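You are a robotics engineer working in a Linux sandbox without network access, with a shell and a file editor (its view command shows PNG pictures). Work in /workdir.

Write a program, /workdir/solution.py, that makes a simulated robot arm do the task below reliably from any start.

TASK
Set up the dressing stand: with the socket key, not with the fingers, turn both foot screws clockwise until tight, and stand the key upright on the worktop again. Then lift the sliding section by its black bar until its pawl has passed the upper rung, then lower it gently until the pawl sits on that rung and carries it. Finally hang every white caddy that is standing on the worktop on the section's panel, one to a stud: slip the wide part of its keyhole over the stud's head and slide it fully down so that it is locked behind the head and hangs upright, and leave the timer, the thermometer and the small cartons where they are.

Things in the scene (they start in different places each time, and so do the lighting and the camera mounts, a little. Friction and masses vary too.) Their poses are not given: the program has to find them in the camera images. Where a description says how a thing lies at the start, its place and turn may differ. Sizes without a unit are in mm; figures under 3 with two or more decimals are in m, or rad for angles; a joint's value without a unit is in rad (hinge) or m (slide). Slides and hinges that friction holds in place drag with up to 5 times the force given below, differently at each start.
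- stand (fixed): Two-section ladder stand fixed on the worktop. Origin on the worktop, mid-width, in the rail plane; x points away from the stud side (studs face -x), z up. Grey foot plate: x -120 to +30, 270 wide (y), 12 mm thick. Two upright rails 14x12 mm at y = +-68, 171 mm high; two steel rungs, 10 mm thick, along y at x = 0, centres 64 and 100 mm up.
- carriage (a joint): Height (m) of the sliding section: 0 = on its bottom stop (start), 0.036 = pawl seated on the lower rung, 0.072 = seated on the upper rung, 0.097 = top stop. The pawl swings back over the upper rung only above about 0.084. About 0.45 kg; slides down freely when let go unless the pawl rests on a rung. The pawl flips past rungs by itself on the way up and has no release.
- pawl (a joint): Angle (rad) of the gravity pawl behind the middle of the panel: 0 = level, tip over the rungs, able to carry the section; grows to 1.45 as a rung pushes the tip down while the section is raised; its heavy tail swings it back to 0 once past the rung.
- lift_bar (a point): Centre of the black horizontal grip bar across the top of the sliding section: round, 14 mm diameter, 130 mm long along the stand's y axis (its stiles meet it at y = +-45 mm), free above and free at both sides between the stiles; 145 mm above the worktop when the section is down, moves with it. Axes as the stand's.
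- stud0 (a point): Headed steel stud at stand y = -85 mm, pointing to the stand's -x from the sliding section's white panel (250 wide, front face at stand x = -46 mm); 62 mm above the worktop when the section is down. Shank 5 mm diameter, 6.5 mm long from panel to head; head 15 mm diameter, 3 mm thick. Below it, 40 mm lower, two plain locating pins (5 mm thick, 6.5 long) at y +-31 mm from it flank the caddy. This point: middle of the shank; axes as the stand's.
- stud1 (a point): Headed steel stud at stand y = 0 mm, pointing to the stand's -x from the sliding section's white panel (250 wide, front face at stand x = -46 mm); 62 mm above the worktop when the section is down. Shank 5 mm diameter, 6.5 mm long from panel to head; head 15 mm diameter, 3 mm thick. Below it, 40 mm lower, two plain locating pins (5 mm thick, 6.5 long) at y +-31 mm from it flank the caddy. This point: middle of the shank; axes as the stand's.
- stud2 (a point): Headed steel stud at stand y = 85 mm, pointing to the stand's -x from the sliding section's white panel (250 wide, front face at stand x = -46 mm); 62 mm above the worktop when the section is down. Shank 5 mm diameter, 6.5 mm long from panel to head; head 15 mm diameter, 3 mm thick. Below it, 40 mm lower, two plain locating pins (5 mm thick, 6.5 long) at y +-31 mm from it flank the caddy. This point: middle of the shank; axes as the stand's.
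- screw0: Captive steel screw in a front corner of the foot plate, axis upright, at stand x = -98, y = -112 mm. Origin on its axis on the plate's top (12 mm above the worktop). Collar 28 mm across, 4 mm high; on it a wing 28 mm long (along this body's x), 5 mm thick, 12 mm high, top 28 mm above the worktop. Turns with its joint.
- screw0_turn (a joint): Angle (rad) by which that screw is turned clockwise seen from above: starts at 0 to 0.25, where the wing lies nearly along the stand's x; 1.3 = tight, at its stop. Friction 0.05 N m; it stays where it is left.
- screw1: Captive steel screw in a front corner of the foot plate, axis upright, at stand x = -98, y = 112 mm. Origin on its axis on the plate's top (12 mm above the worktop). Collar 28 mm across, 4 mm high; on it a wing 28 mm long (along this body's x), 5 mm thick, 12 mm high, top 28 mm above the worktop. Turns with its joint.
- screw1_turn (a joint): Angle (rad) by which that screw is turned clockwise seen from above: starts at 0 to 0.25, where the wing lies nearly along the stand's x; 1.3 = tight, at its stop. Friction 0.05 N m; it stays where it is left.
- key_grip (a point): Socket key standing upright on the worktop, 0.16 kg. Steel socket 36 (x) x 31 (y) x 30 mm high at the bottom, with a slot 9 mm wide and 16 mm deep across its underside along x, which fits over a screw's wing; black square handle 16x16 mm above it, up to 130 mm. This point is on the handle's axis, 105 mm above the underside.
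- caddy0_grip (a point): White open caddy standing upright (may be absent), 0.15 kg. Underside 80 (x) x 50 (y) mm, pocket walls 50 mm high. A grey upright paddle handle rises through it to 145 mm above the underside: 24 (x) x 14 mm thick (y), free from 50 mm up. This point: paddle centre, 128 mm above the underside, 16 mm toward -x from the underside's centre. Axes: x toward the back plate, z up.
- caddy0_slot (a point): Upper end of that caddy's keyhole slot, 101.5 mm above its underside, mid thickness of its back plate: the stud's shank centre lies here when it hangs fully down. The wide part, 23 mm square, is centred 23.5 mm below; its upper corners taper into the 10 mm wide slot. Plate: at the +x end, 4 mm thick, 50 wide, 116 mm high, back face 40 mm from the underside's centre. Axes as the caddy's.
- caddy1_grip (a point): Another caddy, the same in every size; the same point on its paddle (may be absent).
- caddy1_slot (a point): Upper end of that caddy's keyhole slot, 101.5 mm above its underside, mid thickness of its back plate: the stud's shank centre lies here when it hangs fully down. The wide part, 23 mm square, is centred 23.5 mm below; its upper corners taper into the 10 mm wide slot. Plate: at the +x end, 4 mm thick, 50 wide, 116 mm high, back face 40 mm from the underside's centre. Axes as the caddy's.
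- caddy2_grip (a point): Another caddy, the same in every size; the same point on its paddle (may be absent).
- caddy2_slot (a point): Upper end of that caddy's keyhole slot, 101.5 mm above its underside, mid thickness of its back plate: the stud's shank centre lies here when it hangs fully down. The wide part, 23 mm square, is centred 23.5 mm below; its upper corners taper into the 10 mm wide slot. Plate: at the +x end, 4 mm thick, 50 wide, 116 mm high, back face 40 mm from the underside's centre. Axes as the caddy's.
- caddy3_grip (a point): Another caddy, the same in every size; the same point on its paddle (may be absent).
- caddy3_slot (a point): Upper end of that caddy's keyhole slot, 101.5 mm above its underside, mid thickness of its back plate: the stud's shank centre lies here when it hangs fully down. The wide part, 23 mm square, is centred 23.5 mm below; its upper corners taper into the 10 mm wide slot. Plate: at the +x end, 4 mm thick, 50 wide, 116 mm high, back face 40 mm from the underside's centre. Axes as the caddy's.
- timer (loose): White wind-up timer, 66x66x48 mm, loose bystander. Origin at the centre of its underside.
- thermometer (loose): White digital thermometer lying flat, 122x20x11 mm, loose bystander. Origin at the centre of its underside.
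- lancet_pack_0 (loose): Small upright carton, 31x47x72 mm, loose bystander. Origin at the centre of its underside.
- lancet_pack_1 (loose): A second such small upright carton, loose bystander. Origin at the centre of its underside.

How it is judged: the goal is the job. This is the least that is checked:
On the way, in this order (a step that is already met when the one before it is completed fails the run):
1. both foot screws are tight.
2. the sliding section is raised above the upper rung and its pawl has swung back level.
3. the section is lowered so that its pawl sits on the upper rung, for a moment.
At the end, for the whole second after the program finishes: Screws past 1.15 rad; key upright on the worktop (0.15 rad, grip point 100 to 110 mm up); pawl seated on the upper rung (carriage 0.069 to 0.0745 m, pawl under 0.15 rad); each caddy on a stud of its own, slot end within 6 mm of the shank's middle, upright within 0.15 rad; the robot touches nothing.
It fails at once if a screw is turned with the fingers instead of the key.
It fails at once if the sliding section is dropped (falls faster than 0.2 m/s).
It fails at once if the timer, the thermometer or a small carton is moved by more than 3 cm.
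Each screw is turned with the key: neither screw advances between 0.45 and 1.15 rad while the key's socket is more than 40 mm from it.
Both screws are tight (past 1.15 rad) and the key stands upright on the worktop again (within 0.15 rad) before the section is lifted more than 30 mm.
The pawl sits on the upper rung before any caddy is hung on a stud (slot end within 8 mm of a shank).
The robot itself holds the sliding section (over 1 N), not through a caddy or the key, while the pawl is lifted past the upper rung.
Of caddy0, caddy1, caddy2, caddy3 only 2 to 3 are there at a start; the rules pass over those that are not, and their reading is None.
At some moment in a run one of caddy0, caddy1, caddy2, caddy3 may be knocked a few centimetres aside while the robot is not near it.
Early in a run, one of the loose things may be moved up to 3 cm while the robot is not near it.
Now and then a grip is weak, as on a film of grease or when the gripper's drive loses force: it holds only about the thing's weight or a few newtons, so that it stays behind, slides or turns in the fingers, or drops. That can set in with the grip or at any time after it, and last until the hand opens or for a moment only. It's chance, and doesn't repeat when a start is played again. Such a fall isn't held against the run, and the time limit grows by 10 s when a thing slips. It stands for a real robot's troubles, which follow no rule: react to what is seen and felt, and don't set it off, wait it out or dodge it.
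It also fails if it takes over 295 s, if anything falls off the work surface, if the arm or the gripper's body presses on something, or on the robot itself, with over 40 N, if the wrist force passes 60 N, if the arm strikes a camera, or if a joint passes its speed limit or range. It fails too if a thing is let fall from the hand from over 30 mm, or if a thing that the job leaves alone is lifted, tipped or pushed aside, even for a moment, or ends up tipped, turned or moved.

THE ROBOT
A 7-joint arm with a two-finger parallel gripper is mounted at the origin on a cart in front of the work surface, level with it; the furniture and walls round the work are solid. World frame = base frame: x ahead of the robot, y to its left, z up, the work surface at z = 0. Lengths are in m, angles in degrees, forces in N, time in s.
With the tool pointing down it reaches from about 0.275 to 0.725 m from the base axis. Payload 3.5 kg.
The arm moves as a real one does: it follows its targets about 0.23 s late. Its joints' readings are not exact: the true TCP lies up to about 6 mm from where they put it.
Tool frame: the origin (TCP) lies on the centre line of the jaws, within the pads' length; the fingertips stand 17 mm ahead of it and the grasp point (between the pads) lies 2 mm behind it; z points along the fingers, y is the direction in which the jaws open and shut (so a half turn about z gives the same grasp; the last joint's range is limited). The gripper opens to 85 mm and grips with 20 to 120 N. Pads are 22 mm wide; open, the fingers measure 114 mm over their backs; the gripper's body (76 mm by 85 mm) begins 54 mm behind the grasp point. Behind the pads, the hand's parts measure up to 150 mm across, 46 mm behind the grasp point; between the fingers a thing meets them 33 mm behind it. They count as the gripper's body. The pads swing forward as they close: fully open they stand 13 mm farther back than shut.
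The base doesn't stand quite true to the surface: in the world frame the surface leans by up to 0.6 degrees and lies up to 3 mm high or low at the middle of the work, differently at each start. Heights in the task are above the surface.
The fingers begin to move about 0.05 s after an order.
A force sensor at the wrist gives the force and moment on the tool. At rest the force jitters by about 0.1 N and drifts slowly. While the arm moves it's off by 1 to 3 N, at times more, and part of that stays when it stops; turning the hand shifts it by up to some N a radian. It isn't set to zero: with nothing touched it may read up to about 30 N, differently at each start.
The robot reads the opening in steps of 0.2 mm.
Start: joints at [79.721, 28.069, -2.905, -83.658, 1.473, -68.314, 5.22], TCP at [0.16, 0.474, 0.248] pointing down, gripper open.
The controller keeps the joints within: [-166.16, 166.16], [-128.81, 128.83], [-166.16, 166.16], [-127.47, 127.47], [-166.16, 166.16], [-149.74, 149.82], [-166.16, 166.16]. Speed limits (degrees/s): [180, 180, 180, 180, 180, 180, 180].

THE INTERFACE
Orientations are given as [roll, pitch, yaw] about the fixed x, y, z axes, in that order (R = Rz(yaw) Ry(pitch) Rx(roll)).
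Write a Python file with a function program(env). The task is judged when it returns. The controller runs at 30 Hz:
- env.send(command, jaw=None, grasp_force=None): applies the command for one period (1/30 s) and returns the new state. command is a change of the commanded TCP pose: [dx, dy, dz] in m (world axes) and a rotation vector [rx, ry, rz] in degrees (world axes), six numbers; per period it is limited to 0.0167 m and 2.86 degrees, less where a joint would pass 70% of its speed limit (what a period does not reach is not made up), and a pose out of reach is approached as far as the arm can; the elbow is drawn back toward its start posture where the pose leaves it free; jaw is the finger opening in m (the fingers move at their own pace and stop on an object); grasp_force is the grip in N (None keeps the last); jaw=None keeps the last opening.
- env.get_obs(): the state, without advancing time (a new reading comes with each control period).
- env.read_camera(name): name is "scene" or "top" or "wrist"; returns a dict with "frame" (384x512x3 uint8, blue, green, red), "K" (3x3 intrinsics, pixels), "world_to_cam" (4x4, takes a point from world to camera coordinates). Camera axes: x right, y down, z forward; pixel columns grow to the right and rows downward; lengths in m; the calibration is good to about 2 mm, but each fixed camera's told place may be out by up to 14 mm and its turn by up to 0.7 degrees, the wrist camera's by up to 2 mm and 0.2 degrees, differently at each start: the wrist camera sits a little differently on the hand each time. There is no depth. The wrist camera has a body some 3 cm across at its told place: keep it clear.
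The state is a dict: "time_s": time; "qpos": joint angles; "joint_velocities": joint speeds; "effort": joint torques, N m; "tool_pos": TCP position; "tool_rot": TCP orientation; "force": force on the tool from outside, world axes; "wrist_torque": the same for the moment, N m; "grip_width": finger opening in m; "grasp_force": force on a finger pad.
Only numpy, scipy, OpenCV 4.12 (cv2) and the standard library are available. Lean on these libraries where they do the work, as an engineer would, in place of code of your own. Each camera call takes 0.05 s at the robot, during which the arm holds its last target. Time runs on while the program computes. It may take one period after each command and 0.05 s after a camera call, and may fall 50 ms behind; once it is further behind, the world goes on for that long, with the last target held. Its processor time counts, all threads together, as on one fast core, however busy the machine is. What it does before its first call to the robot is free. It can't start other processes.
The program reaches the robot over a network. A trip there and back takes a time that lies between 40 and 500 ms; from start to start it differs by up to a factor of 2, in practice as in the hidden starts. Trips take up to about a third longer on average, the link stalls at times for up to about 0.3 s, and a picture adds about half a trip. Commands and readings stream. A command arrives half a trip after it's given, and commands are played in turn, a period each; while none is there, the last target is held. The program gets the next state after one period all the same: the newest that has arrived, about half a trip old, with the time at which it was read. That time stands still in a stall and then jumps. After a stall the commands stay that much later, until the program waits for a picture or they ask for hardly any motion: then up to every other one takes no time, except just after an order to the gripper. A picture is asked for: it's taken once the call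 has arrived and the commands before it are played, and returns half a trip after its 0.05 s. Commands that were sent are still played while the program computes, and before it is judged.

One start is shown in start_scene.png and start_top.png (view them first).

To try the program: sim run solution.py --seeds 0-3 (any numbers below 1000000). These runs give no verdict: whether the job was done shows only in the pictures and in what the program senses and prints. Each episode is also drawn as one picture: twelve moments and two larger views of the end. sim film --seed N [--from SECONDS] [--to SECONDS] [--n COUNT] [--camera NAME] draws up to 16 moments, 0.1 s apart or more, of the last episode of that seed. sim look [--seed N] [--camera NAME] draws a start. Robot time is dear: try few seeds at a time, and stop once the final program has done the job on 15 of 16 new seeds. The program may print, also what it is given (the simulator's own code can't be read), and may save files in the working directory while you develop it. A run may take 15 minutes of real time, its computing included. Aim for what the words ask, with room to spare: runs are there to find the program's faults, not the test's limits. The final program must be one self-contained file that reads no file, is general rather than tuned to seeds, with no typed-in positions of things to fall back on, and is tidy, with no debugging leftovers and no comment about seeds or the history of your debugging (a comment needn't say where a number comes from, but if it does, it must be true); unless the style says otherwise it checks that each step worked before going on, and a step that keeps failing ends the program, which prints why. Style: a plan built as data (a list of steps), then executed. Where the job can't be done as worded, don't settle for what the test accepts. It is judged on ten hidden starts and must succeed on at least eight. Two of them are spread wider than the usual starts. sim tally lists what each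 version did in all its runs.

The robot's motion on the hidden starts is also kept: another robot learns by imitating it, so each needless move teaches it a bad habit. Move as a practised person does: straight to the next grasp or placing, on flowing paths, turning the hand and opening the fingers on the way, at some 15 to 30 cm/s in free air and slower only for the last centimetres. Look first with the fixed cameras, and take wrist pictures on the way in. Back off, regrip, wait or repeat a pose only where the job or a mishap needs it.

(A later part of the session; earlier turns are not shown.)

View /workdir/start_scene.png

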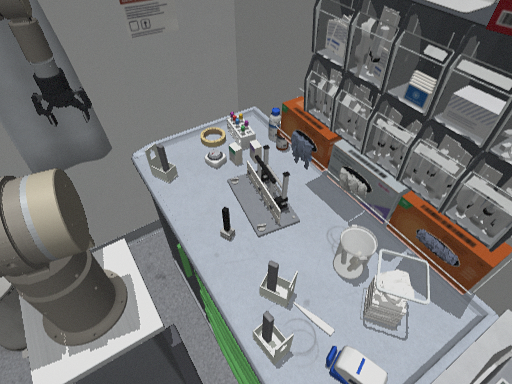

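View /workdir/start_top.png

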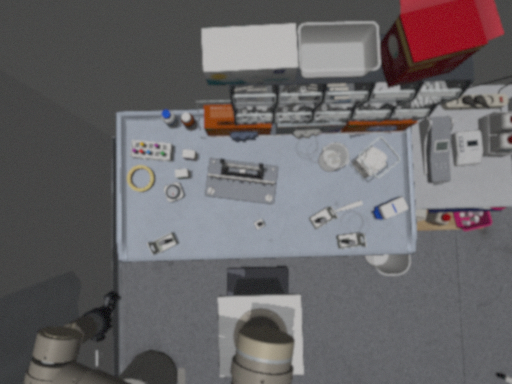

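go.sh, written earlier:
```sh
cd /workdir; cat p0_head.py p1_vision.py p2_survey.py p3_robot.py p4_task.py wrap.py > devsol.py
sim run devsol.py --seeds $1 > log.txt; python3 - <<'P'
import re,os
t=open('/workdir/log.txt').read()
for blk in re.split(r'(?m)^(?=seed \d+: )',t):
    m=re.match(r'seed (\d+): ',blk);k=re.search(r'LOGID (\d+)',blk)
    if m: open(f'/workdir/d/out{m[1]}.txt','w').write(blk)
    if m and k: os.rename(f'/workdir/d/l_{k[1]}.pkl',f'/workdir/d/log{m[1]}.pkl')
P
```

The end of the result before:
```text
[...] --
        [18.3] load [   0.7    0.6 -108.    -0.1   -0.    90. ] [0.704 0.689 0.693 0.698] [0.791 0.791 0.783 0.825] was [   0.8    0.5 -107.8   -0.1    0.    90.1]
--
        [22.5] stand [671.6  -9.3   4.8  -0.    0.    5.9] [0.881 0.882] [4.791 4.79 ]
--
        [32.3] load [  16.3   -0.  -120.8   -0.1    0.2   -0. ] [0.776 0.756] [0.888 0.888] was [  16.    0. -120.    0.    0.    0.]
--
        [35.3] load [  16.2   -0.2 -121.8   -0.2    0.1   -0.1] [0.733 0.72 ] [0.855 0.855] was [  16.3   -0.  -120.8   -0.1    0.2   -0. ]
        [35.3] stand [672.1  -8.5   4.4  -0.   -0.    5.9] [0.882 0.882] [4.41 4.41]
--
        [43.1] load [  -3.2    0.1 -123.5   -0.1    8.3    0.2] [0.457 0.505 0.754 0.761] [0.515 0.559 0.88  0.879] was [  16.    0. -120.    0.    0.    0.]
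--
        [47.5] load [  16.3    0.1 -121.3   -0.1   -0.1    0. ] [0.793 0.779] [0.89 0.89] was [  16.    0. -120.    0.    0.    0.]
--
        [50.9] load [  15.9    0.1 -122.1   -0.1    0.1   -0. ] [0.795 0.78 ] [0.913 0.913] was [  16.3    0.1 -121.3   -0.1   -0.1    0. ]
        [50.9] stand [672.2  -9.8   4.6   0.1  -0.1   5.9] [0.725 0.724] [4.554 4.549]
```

```bash
cd /workdir && cat p0_head.py p1_vision.py p2_survey.py
```

```bash
cd /workdir && cat p3_robot.py; cat wrap.py go.sh summ.py
```

```bash
cd /workdir && head -c 29000 p4_task.py
```

```bash
cd /workdir && tail -c +29001 p4_task.py; sim tally
```

```text
"""Set up the dressing stand: tighten its screws, raise its section, hang the caddies.

Things are found by fitting edge models to the pictures: roughly with the fixed cameras, finely
with the wrist camera on the way in. The job is a list of steps (see make_plan); each step checks
its own result and is tried again if it failed. Lengths are in m and angles in rad, except in the
shape models, which are written in mm.
"""
import itertools

import cv2
import numpy as np
from scipy.ndimage import maximum_filter
from scipy.spatial.transform import Rotation

cv2.setNumThreads(1)
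MM = 0.001
DEG = np.pi / 180
UP = np.array([0.0, 0.0, 1.0])
REACH = 0.725
DBG = []


# ------------------------------------------------------------------------------------ geometry

def wrap(angle, period=2 * np.pi):
    return (angle + period / 2) % period - period / 2


def pose(position=(0, 0, 0), yaw=0.0):
    """An upright frame as a 4x4 matrix."""
    c, s = np.cos(yaw), np.sin(yaw)
    T = np.eye(4)
    T[:2, :2] = [[c, -s], [s, c]]
    T[:3, 3] = position
    return T


def yaw_of(T):
    return np.arctan2(T[1, 0], T[0, 0])


def apply(T, points):
    return np.asarray(points, float) @ T[:3, :3].T + T[:3, 3]


def unit(v):
    return v / np.maximum(np.linalg.norm(v, axis=-1, keepdims=True), 1e-12)


def distance(a, b):
    """The level distance between two points."""
    return np.hypot(*(a[:2] - b[:2]))


def gap(points, rectangle):
    """Level distance of points from a rectangle given as (centre frame, half length, half width)."""
    T, *half = rectangle
    local = np.abs(apply(np.linalg.inv(T), points)[..., :2])
    return np.linalg.norm((local - half).clip(0), axis=-1)


def grid(reach, step):
    """Level offsets on a square grid, out to a radius."""
    line = np.arange(-round(reach / step), round(reach / step) + 1) * step
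    points = np.array([(x, y, 0.0) for x in line for y in line])
    return points[np.linalg.norm(points, axis=1) <= reach + step / 2]


# -------------------------------------------------------------------------------- shape models

class Shape:
    """Sample points on the edges of a body made of boxes and cylinders (given in mm).

    An edge is a thin cylinder between two faces, so rounded edges give the right outline. Of a
    dark part only the outline is used, and it must be darker inside than outside.
    """

    def __init__(self, spacing):
        self.spacing = spacing
        self.rows = []
        self.solids = []

    def edge(self, a, b, face1, face2, radius=0.0, dark=False, outline=False, weight=1.0):
        a, b = np.array(a, float), np.array(b, float)
        count = max(1, round(np.linalg.norm(b - a) / self.spacing))
        for s in (np.arange(count) + 0.5) / count:
            self.rows.append([*(a + s * (b - a)) * MM, *unit(b - a), *face1, *face2,
                              radius * MM, dark, dark or outline, weight])

    def solid(self, x, y, z):
        self.solids.append(np.sort([x, y, z], axis=1).T * MM)

    def box(self, x, y, z, radius=0.0, solid=True, weight=1.0, level_weight=None, **style):
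        lo, hi = np.sort([x, y, z], axis=1).T + [[radius], [-radius]]
        eye = np.eye(3)
        for k in range(3):
            i, j = (k + 1) % 3, (k + 2) % 3
            for si, sj in itertools.product((-1, 1), repeat=2):
                a = np.where(si * eye[i] + sj * eye[j] > 0, hi, lo)
                self.edge(a, a + eye[k] * (hi - lo), si * eye[i], sj * eye[j], radius,
                          weight=level_weight if level_weight and k < 2 else weight, **style)
        if solid:
            inset = np.array([0.3, -0.3]) * radius
            self.solid(*(np.sort([x, y, z], axis=1) + inset))

    def cylinder(self, centre, axis, radius, length, **style):
        eye = np.eye(3)
        u, v, w = eye[(axis + 1) % 3], eye[(axis + 2) % 3], eye[axis]
        centre = np.array(centre, float)
        count = max(6, round(2 * np.pi * radius / self.spacing))
        for end, t in itertools.product((-1, 1), np.arange(count) * 2 * np.pi / count):
            out, along = np.cos(t) * u + np.sin(t) * v, np.cos(t) * v - np.sin(t) * u
            p = centre + end * w * length / 2 + radius * out
            self.edge(p - 0.1 * along, p + 0.1 * along, end * w, out, **style)
        for su, sv in itertools.product((-1, 1), repeat=2):
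            self.edge(centre - w * length / 2, centre + w * length / 2, su * u, sv * v, radius,
                      **{**style, "outline": True})
        half = 0.7 * radius * (u + v) + w * length / 2
        self.solid(*np.transpose([centre - half, centre + half]))

    def done(self):
        rows = np.array(self.rows)
        self.points, self.tangents, self.face1, self.face2 = np.split(rows[:, :12], 4, axis=1)
        self.radius, self.weight = rows[:, 12], rows[:, 15]
        self.dark, self.outline = rows[:, 13] > 0, rows[:, 14] > 0
        self.solids = np.array(self.solids)
        return self

    def seen_from(self, eye):
        """The edge points visible from a place in the body's frame.

        Returns points, directions across the edge (outward on outlines), darkness and weights.
        """
        ray = eye - self.points
        front1, front2 = (ray * self.face1).sum(1) > 0, (ray * self.face2).sum(1) > 0
        on_outline = front1 != front2
        keep = on_outline | (front1 & ~self.outline)
        middle = unit(self.face1 + self.face2)[keep]
        across = np.cross(self.tangents[keep], unit(ray[keep]))
        weight = self.weight[keep] * np.linalg.norm(across, axis=1)
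        across = unit(across)
        across *= np.where((across * middle).sum(1) < 0, -1, 1)[:, None]
        bulge = np.where(on_outline[keep, None], across, middle)
        points = self.points[keep] + self.radius[keep, None] * bulge
        start = (points + 0.2 * MM * middle + 0.4 * MM * unit(ray[keep])).astype(np.float32)
        slope = 1 / (eye - start + 1e-9).astype(np.float32)
        near, far = np.float32(0), np.float32(1)
        for k in range(3):
            t = (self.solids[:, :, k, None].astype(np.float32) - start[:, k]) * slope[:, k]
            near = np.maximum(near, np.minimum(t[:, 0], t[:, 1]))
            far = np.minimum(far, np.maximum(t[:, 0], t[:, 1]))
        free = ~(near < far).any(0)
        return points[free], across[free], self.dark[keep][free], weight[free]


def section_shape(s, height):
    """Add the sliding section, raised by `height` mm, to a shape."""
    s.box((-45.9, -40.1), (-124.7, 124.7), (16 + height, 81 + height), radius=0.8)
    s.cylinder((-36, 0, 145 + height), 1, 6.9, 129.4, dark=True)
    for y in (-85, 0, 85):
        s.cylinder((-54, y, 62 + height), 0, 7.4, 2.9, outline=True, weight=1.5)
    for side in (-1, 1):
        s.solid((-40, 12), (57 * side, 80 * side), (12 + height, 60 + height))
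    return s


def stand_shape(spacing, height):
    s = section_shape(Shape(spacing), height)
    s.box((-120.1, 30), (-135.2, 135.2), (0, 12), radius=3.9, outline=True, weight=0.7)
    for side in (-1, 1):
        s.cylinder((-98, 112 * side, 14), 2, 13.5, 4, weight=1.5)
        s.box((-9, 9), (60 * side, 76 * side), (166, 170), radius=1.5, dark=True)
        s.solid((-7, 7), (62 * side, 74 * side), (12, 164))
    return s.done()


def wing_shape(spacing):
    s = Shape(spacing)
    s.box((-14, 14), (-2.5, 2.5), (4, 16))
    return s.done()


def key_shape(spacing):
    s = Shape(spacing)
    s.box((-7.9, 7.9), (-7.9, 7.9), (26, 130.4), radius=3.3, dark=True, weight=0.6, level_weight=2.5)
    s.box((-18, 18), (-15.3, 15.3), (18, 29.7), radius=0.2)
    for side in (-1, 1):
        s.edge((7.2 * side, -4, 30), (7.2 * side, 4, 30), (side, 0, 0), -UP, dark=True, weight=2)
        s.edge((-4, 7.2 * side, 30), (4, 7.2 * side, 30), (0, side, 0), -UP, dark=True, weight=2)
        s.box((-18, 18), (4.6 * side, 15.3 * side), (0, 16), radius=0.2, outline=True)
    return s.done()


def caddy_shape(spacing):
    s = Shape(spacing)
    s.box((-28, -4), (-7, 7), (0, 145), radius=3.3, dark=True, level_weight=2)
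    s.box((36, 40), (-25, 25), (0, 116), radius=0.3, solid=False)
    s.solid((36.1, 39.9), (-24.9, 24.9), (0, 115.9))
    s.solid((-40, 40), (-25, 25), (0, 3))
    s.solid((-40, -37.4), (-25, 25), (0, 50))
    s.edge((-40, -25, 0), (-40, 25, 0), -UP, (-1, 0, 0), outline=True)
    s.edge((-40, -25, 50), (-40, 25, 50), UP, (-1, 0, 0))
    s.edge((-37.4, -22, 50), (-37.4, 22, 50), UP, (1, 0, 0))
    for side in (-1, 1):
        outer, inner, out = 25 * side, 22.4 * side, np.array([0, side, 0])
        s.solid((-40, 36), (inner, outer), (0, 50))
        s.edge((-40, outer, 0), (36, outer, 0), -UP, out, outline=True)
        s.edge((-40, outer, 0), (-40, outer, 50), (-1, 0, 0), out)
        s.edge((-40, outer, 50), (36, outer, 50), UP, out)
        s.edge((-37, inner, 50), (36, inner, 50), UP, -out)
    return s.done()


def pad_shape(spacing):
    """The grey sides of the wide-open finger pads as the wrist camera sees them, in the tool frame."""
    s = Shape(spacing)
    x, tip, heel, front = 11, -1.6, -35.4, (1, 0, 0)
    for side in (-1, 1):
        inner, outer = 44.3 * side, 49.45 * side
        s.edge((x, inner, tip), (x, inner, heel), front, front)
        s.edge((x, outer, tip), (x, outer, heel), front, front)
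        s.edge((x, 42.7 * side, tip), (x, outer, tip), front, front, weight=3)
        s.solid((-9, x - 1), (inner, outer), (heel, tip))
    return s.done()


COARSE, FINE = 0, 1
STAND = {height: (stand_shape(14, height), stand_shape(4, height)) for height in (0, 36, 72)}
KEY = key_shape(6), key_shape(2)
CADDY = caddy_shape(9), caddy_shape(3)
WING, PADS = wing_shape(1.5), pad_shape(2)
STAND_SKETCH = stand_shape(30, 0)
SECTION = section_shape(Shape(5), 0).done()


# -------------------------------------------------------------------------------------- vision

class View:
    """One picture, its camera, and the measures of how well a shape's edges lie on it."""

    def __init__(self, shot):
        self.K = np.array(shot["K"], float)
        self.camera = np.linalg.inv(shot["world_to_cam"])
        bgr = shot["frame"].astype(np.float32)
        self.grey = cv2.transform(bgr, np.float32([[1 / 3, 1 / 3, 1 / 3]]))
        self.colour = cv2.transform(bgr, np.float32([[1 / 3, 1 / 3, 1 / 3], [0.5, 0, -0.5], [-0.25, 0.5, -0.25]]))
        self.colour[..., 1:] *= 200 / (self.grey[..., None] + 20)
        self.clear = np.ones(self.grey.shape, np.uint8)
        self.plain_field = None
        self.fields = {}

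    def projection(self, T):
        return self.K @ (np.linalg.inv(self.camera) @ T)[:3]

    def pixels(self, points, T=np.eye(4)):
        P = self.projection(T)
        h = np.asarray(points) @ P[:, :3].T + P[:, 3]
        return h[:, :2] / np.maximum(h[:, 2:], 0.01)

    def brightness(self, points):
        uv = self.pixels(points).astype(np.float32)[None]
        return cv2.remap(self.grey, uv, None, cv2.INTER_LINEAR, borderValue=128)[0]

    def hide(self, solids, T):
        """Leave out the parts of the picture covered by these boxes."""
        for box in solids:
            corners = self.pixels(list(itertools.product(*np.transpose(box))), T)
            cv2.fillConvexPoly(self.clear, cv2.convexHull(corners.round().astype(np.int32)), 0)
        self.fields = {}

    def edges(self, shape, T):
        """Visible edge points: in the body, as pixels, their normals in the picture, darkness, weight."""
        points, across, dark, weight = shape.seen_from(apply(np.linalg.inv(T), self.camera[:3, 3]))
        uv = self.pixels(points, T)
        P = self.projection(T)
        normal = unit((across @ np.linalg.inv(P[:, :3]))[:, :2])
        return points, uv, normal, dark, weight

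    def usable(self, uv):
        rows, columns = self.clear.shape
        u, v = uv.round().astype(int).T
        inside = (u > 2) & (u < columns - 3) & (v > 2) & (v < rows - 3)
        return inside & (self.clear[v.clip(0, rows - 1), u.clip(0, columns - 1)] > 0)

    def field(self, blur):
        """Per pixel: edge direction (doubled angle) and direction toward the light, both saturating."""
        if self.plain_field is None:
            smooth = cv2.GaussianBlur(self.colour, (0, 0), 0.7)
            gx, gy = (list(cv2.split(cv2.Sobel(smooth, -1, *d, scale=1 / 8))) for d in ((1, 0), (0, 1)))
            gain = 100 / (smooth[..., 0] + 20)
            gx[0], gy[0] = gx[0] * gain, gy[0] * gain
            xx, yy, xy = (sum(p * q for p, q in zip(a, b)) for a, b in ((gx, gx), (gy, gy), (gx, gy)))
            power = xx + yy + 2.0 ** 2
            peak = np.sqrt(power / cv2.dilate(power, np.ones((3, 3))))
            plain, signed = peak / power, peak / np.sqrt(gx[0] ** 2 + gy[0] ** 2 + 10.0 ** 2)
            self.plain_field = cv2.merge([(xx - yy) * plain, 2 * xy * plain, gx[0] * signed, gy[0] * signed])
        if blur not in self.fields:
            field = cv2.copyTo(self.plain_field, self.clear)
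            self.fields[blur] = cv2.GaussianBlur(field, (0, 0), blur) * (1 + blur ** 2) ** 0.5 if blur else field
        return self.fields[blur]

    def scores(self, shape, T, offsets, blur):
        """Mean edge support (about 0 to 1) of the shape at T shifted by each world offset."""
        points, _, normal, dark, weight = self.edges(shape, T)
        nx, ny = normal.T
        wanted = np.where(dark, [0 * nx, 0 * nx, nx, ny], [nx * nx - ny * ny, 2 * nx * ny, 0 * nx, 0 * nx])
        wanted = (wanted * weight / max(weight.sum(), 1)).T.astype(np.float32)
        P = self.projection(np.eye(4))
        base = (apply(T, points) @ P[:, :3].T + P[:, 3]).T.astype(np.float32)
        shift = (offsets @ P[:, :3].T).T.astype(np.float32)
        u, v, w = (shift[k][:, None] + base[k] for k in range(3))
        if not len(points):
            return np.zeros(len(offsets))
        found = cv2.remap(self.field(blur), u / w, v / w, cv2.INTER_LINEAR)
        return found.reshape(len(offsets), -1) @ wanted.ravel()

    def score(self, shape, T):
        """Mean edge support of the part of the shape that can be seen at T."""
        _, uv, _, _, weight = self.edges(shape, T)
        share = weight[self.usable(uv)].sum() / max(weight.sum(), 1)
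        return self.scores(shape, T, np.zeros((1, 3)), 0)[0] / max(share, 0.3)

    def search(self, shape, T, turns, offsets, blur):
        """The best of the poses near T, turned and shifted, and its score."""
        table = np.array([self.scores(shape, T @ pose(yaw=t), offsets, blur) for t in turns])
        i, j = np.unravel_index(table.argmax(), table.shape)
        return pose(offsets[j]) @ T @ pose(yaw=turns[i]), table[i, j]

    def fit(self, shape, T, spread, expected=None, widths=(3.0, 2.0, 1.2, 0.8, 0.6, 0.6)):
        """Refine a pose by pulling the shape's edges onto the picture's.

        `spread` is how far the pose may stray from `expected`: shifts along and turns about the
        body's axes. Returns the pose and the share of the visible edges that was found.
        """
        expected = T if expected is None else expected
        steps = np.arange(-8, 8.1, 0.5, dtype=np.float32)
        stiffness = np.diag(1 / np.square(spread))
        support = 0.0
        for width in widths:
            points, uv, normal, dark, weight = self.edges(shape, T)
            ok = self.usable(uv)
            if ok.sum() < 8:
                return T, 0.0
            points, uv, normal, dark, weight = (a[ok] for a in (points, uv, normal, dark, weight))
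            line = (uv[:, None] + steps[:, None] * normal[:, None]).astype(np.float32)
            side = (normal[:, None, ::-1] * [1, -1]).astype(np.float32)
            profile = sum(cv2.remap(self.colour, line + k * side, None, cv2.INTER_LINEAR,
                                    borderMode=cv2.BORDER_REPLICATE) for k in (-1, 0, 1)) / 3
            rise = (profile[:, 3:] - profile[:, :-3]) / 1.5
            level = profile[:, 12:-12, 0].mean(1, keepdims=True)
            rise[..., 0] *= 100 / (level + 20)
            strength = np.where(dark[:, None], rise[..., 0].clip(0) / 2, np.linalg.norm(rise, axis=2))
            before, here, after = strength[:, :-2], strength[:, 1:-1], strength[:, 2:]
            place = steps[1:-4] + 0.75 + 0.25 * (after - before) / np.maximum(2 * here - before - after, 1e-3)
            quality = here ** 2 / (here ** 2 + 2.5 ** 2) * ((here >= before) & (here > after))
            merit = quality * np.exp(-0.5 * (place / (1.5 * width)) ** 2)
            pick = np.arange(len(uv)), merit.argmax(1)
            miss, trust = place[pick].clip(-8, 8), quality[pick] * weight
            support = (trust * (np.abs(miss) < 1.0)).sum() / weight.sum()
            P = self.projection(T)
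            depth = points @ P[2, :3] + P[2, 3]
            pull = (normal @ P[:2, :3] - (normal * uv).sum(1)[:, None] * P[2, :3]) / depth[:, None]
            J = np.hstack([pull, np.cross(points, pull)])
            back = np.linalg.inv(T) @ expected
            prior = np.r_[back[:3, 3], Rotation.from_matrix(back[:3, :3]).as_rotvec()]
            step = np.zeros(6)
            for _ in range(3):
                w = trust / (1 + ((miss - J @ step) / width) ** 2) ** 2
                step = np.linalg.solve((J.T * w) @ J + stiffness, (J.T * w) @ miss + stiffness @ prior)
            change = pose(step[:3])
            change[:3, :3] = Rotation.from_rotvec(step[3:]).as_matrix()
            T = T @ change
            self.last = (J, miss, w, points, uv, normal)
        return T, support


# ------------------------------------------------------------------ survey by the fixed cameras

WORK_X, WORK_Y = (0.28, 0.78), (-0.56, 0.56)   # the region that is searched
PADDLE = np.array([-0.016, 0, 0])              # the paddle's axis in the caddy's frame


def work_grid(step):
    xs, ys = np.arange(*WORK_X, step), np.arange(*WORK_Y, step)
    return np.stack([*np.meshgrid(xs, ys, indexing="ij"), np.zeros((len(xs), len(ys)))], axis=2)


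def find_stand(top, scene):
    """The stand's pose as each of the two fixed cameras has it, and how well it matched."""
    places = work_grid(0.014).reshape(-1, 3)
    places = places[(places[:, 0] > 0.45) & (np.abs(places[:, 1]) < 0.35)]
    middle = places.mean(0)
    guesses = [top.search(STAND_SKETCH, pose(middle, yaw), [0], places - middle, 2)
               for yaw in np.arange(-72, 73, 8) * DEG]
    shape, found = STAND[0][COARSE], []
    for guess, _ in sorted(guesses, key=lambda g: -g[1])[:3]:
        in_top, a = top.search(shape, guess, np.arange(-4, 5, 2) * DEG, grid(0.012, 0.003), 0)
        in_scene, b = scene.search(shape, in_top, [0], grid(0.06, 0.004), 1)
        found.append((a + b, in_top, in_scene))
    score, in_top, in_scene = max(found, key=lambda f: f[0])
    in_scene, _ = scene.search(shape, in_scene, np.arange(-2, 3) * DEG, grid(0.006, 0.002), 0)
    return in_top, in_scene, score / 2


def dark_posts(view, stand, count):
    """Places clear of the stand where something dark and slender seems to rise some 14 cm."""
    darkness = np.log(cv2.GaussianBlur(view.grey, (0, 0), 0.8) + 10)
    darkness = cv2.morphologyEx(darkness, cv2.MORPH_BLACKHAT, np.ones((15, 15))).clip(0, 0.9)
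    places = work_grid(0.004)

    def at(height):
        uv = view.pixels(places.reshape(-1, 3) + height * UP).astype(np.float32)
        return cv2.remap(darkness, uv.reshape(*places.shape[:2], 2), None, cv2.INTER_LINEAR)

    shaft = np.array([at(height) for height in (0.06, 0.08, 0.1, 0.12)])
    merit = cv2.GaussianBlur(shaft.mean(0) + shaft.min(0) - 0.7 * at(0.175), (0, 0), 1)
    local = apply(np.linalg.inv(stand), places)
    beside = (local[..., 0] < -0.13) | (np.abs(local[..., 1]) > 0.145)
    peaks = (merit == maximum_filter(merit, 11)) & (merit > 0.2) & beside
    peaks &= np.linalg.norm(places, axis=2) < REACH + 0.02
    return list(places[peaks][np.argsort(-merit[peaks])][:count])


def match_post(views, place, shape, axis, turns, step):
    """Fit a shape whose post stands near a place, in both fixed views. Returns pose and score."""
    offsets = grid(5 * step, step)
    near = np.linalg.norm(offsets[:, None] - offsets, axis=2) < 2.3 * step
    poses = [pose(place, turn) @ pose(-axis) for turn in turns]
    scene, top = (np.array([view.scores(shape, T, offsets, 1) for T in poses]) for view in views)
    total = scene + np.where(near, top[:, None], -1).max(2)   # the cameras may disagree a little
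    i, j = np.unravel_index(total.argmax(), total.shape)
    T = pose(offsets[j]) @ poses[i]
    in_picture = sum(view.usable(view.edges(shape, T)[1]).mean() for view in views)
    return T, total[i, j] / max(in_picture, 1.2)


def find_things(views, stand):
    """The standing caddies, and the likeliest places of the key, best first."""
    scene = views[0]
    worktop = np.median(scene.brightness(work_grid(0.03).reshape(-1, 3)))
    places, caddies, others = [], [], []
    for place in dark_posts(scene, stand, 10) + dark_posts(views[1], stand, 10):
        if all(distance(place, other) > 0.016 for other in places):
            places.append(place)
    matches = [match_post(views, p, CADDY[COARSE], PADDLE, np.arange(0, 360, 20) * DEG, 0.004) for p in places]
    for place, (T, score) in sorted(zip(places, matches), key=lambda m: -m[1][1]):
        if score > 0.25:
            T, score = match_post(views, apply(T, PADDLE), CADDY[COARSE], PADDLE,
                                  yaw_of(T) + np.arange(-12, 13, 6) * DEG, 0.002)
            paddle = apply(T, PADDLE + np.outer(np.linspace(0.08, 0.135, 6), UP))
            paddle = paddle[scene.usable(scene.pixels(paddle))]
            if len(paddle) and np.median(scene.brightness(paddle)) > 0.9 * worktop:
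                score *= 0.6
        DBG.append((T, score))
        if score > 0.36 and all(distance(T[:3, 3], other[:3, 3]) > 0.05 for other in caddies):
            caddies.append(T)
        else:
            others.append(place)
    keys = []
    for place in others:
        shaft = scene.brightness(place + np.outer([0.06, 0.08, 0.1], UP))
        if np.median(shaft) < 0.5 * worktop and all(gap(place, (T, 0.04, 0.025)) > 0.01 for T in caddies):
            T, score = match_post(views, place, KEY[COARSE], np.zeros(3), np.arange(0, 180, 15) * DEG, 0.003)
            shaft = scene.brightness(apply(T, np.outer([0.045, 0.06, 0.075, 0.09, 0.105, 0.12], UP)))
            keys.append((score - shaft.mean() / worktop, T))
    return caddies[:3], [T for _, T in sorted(keys, key=lambda k: -k[0])]
```

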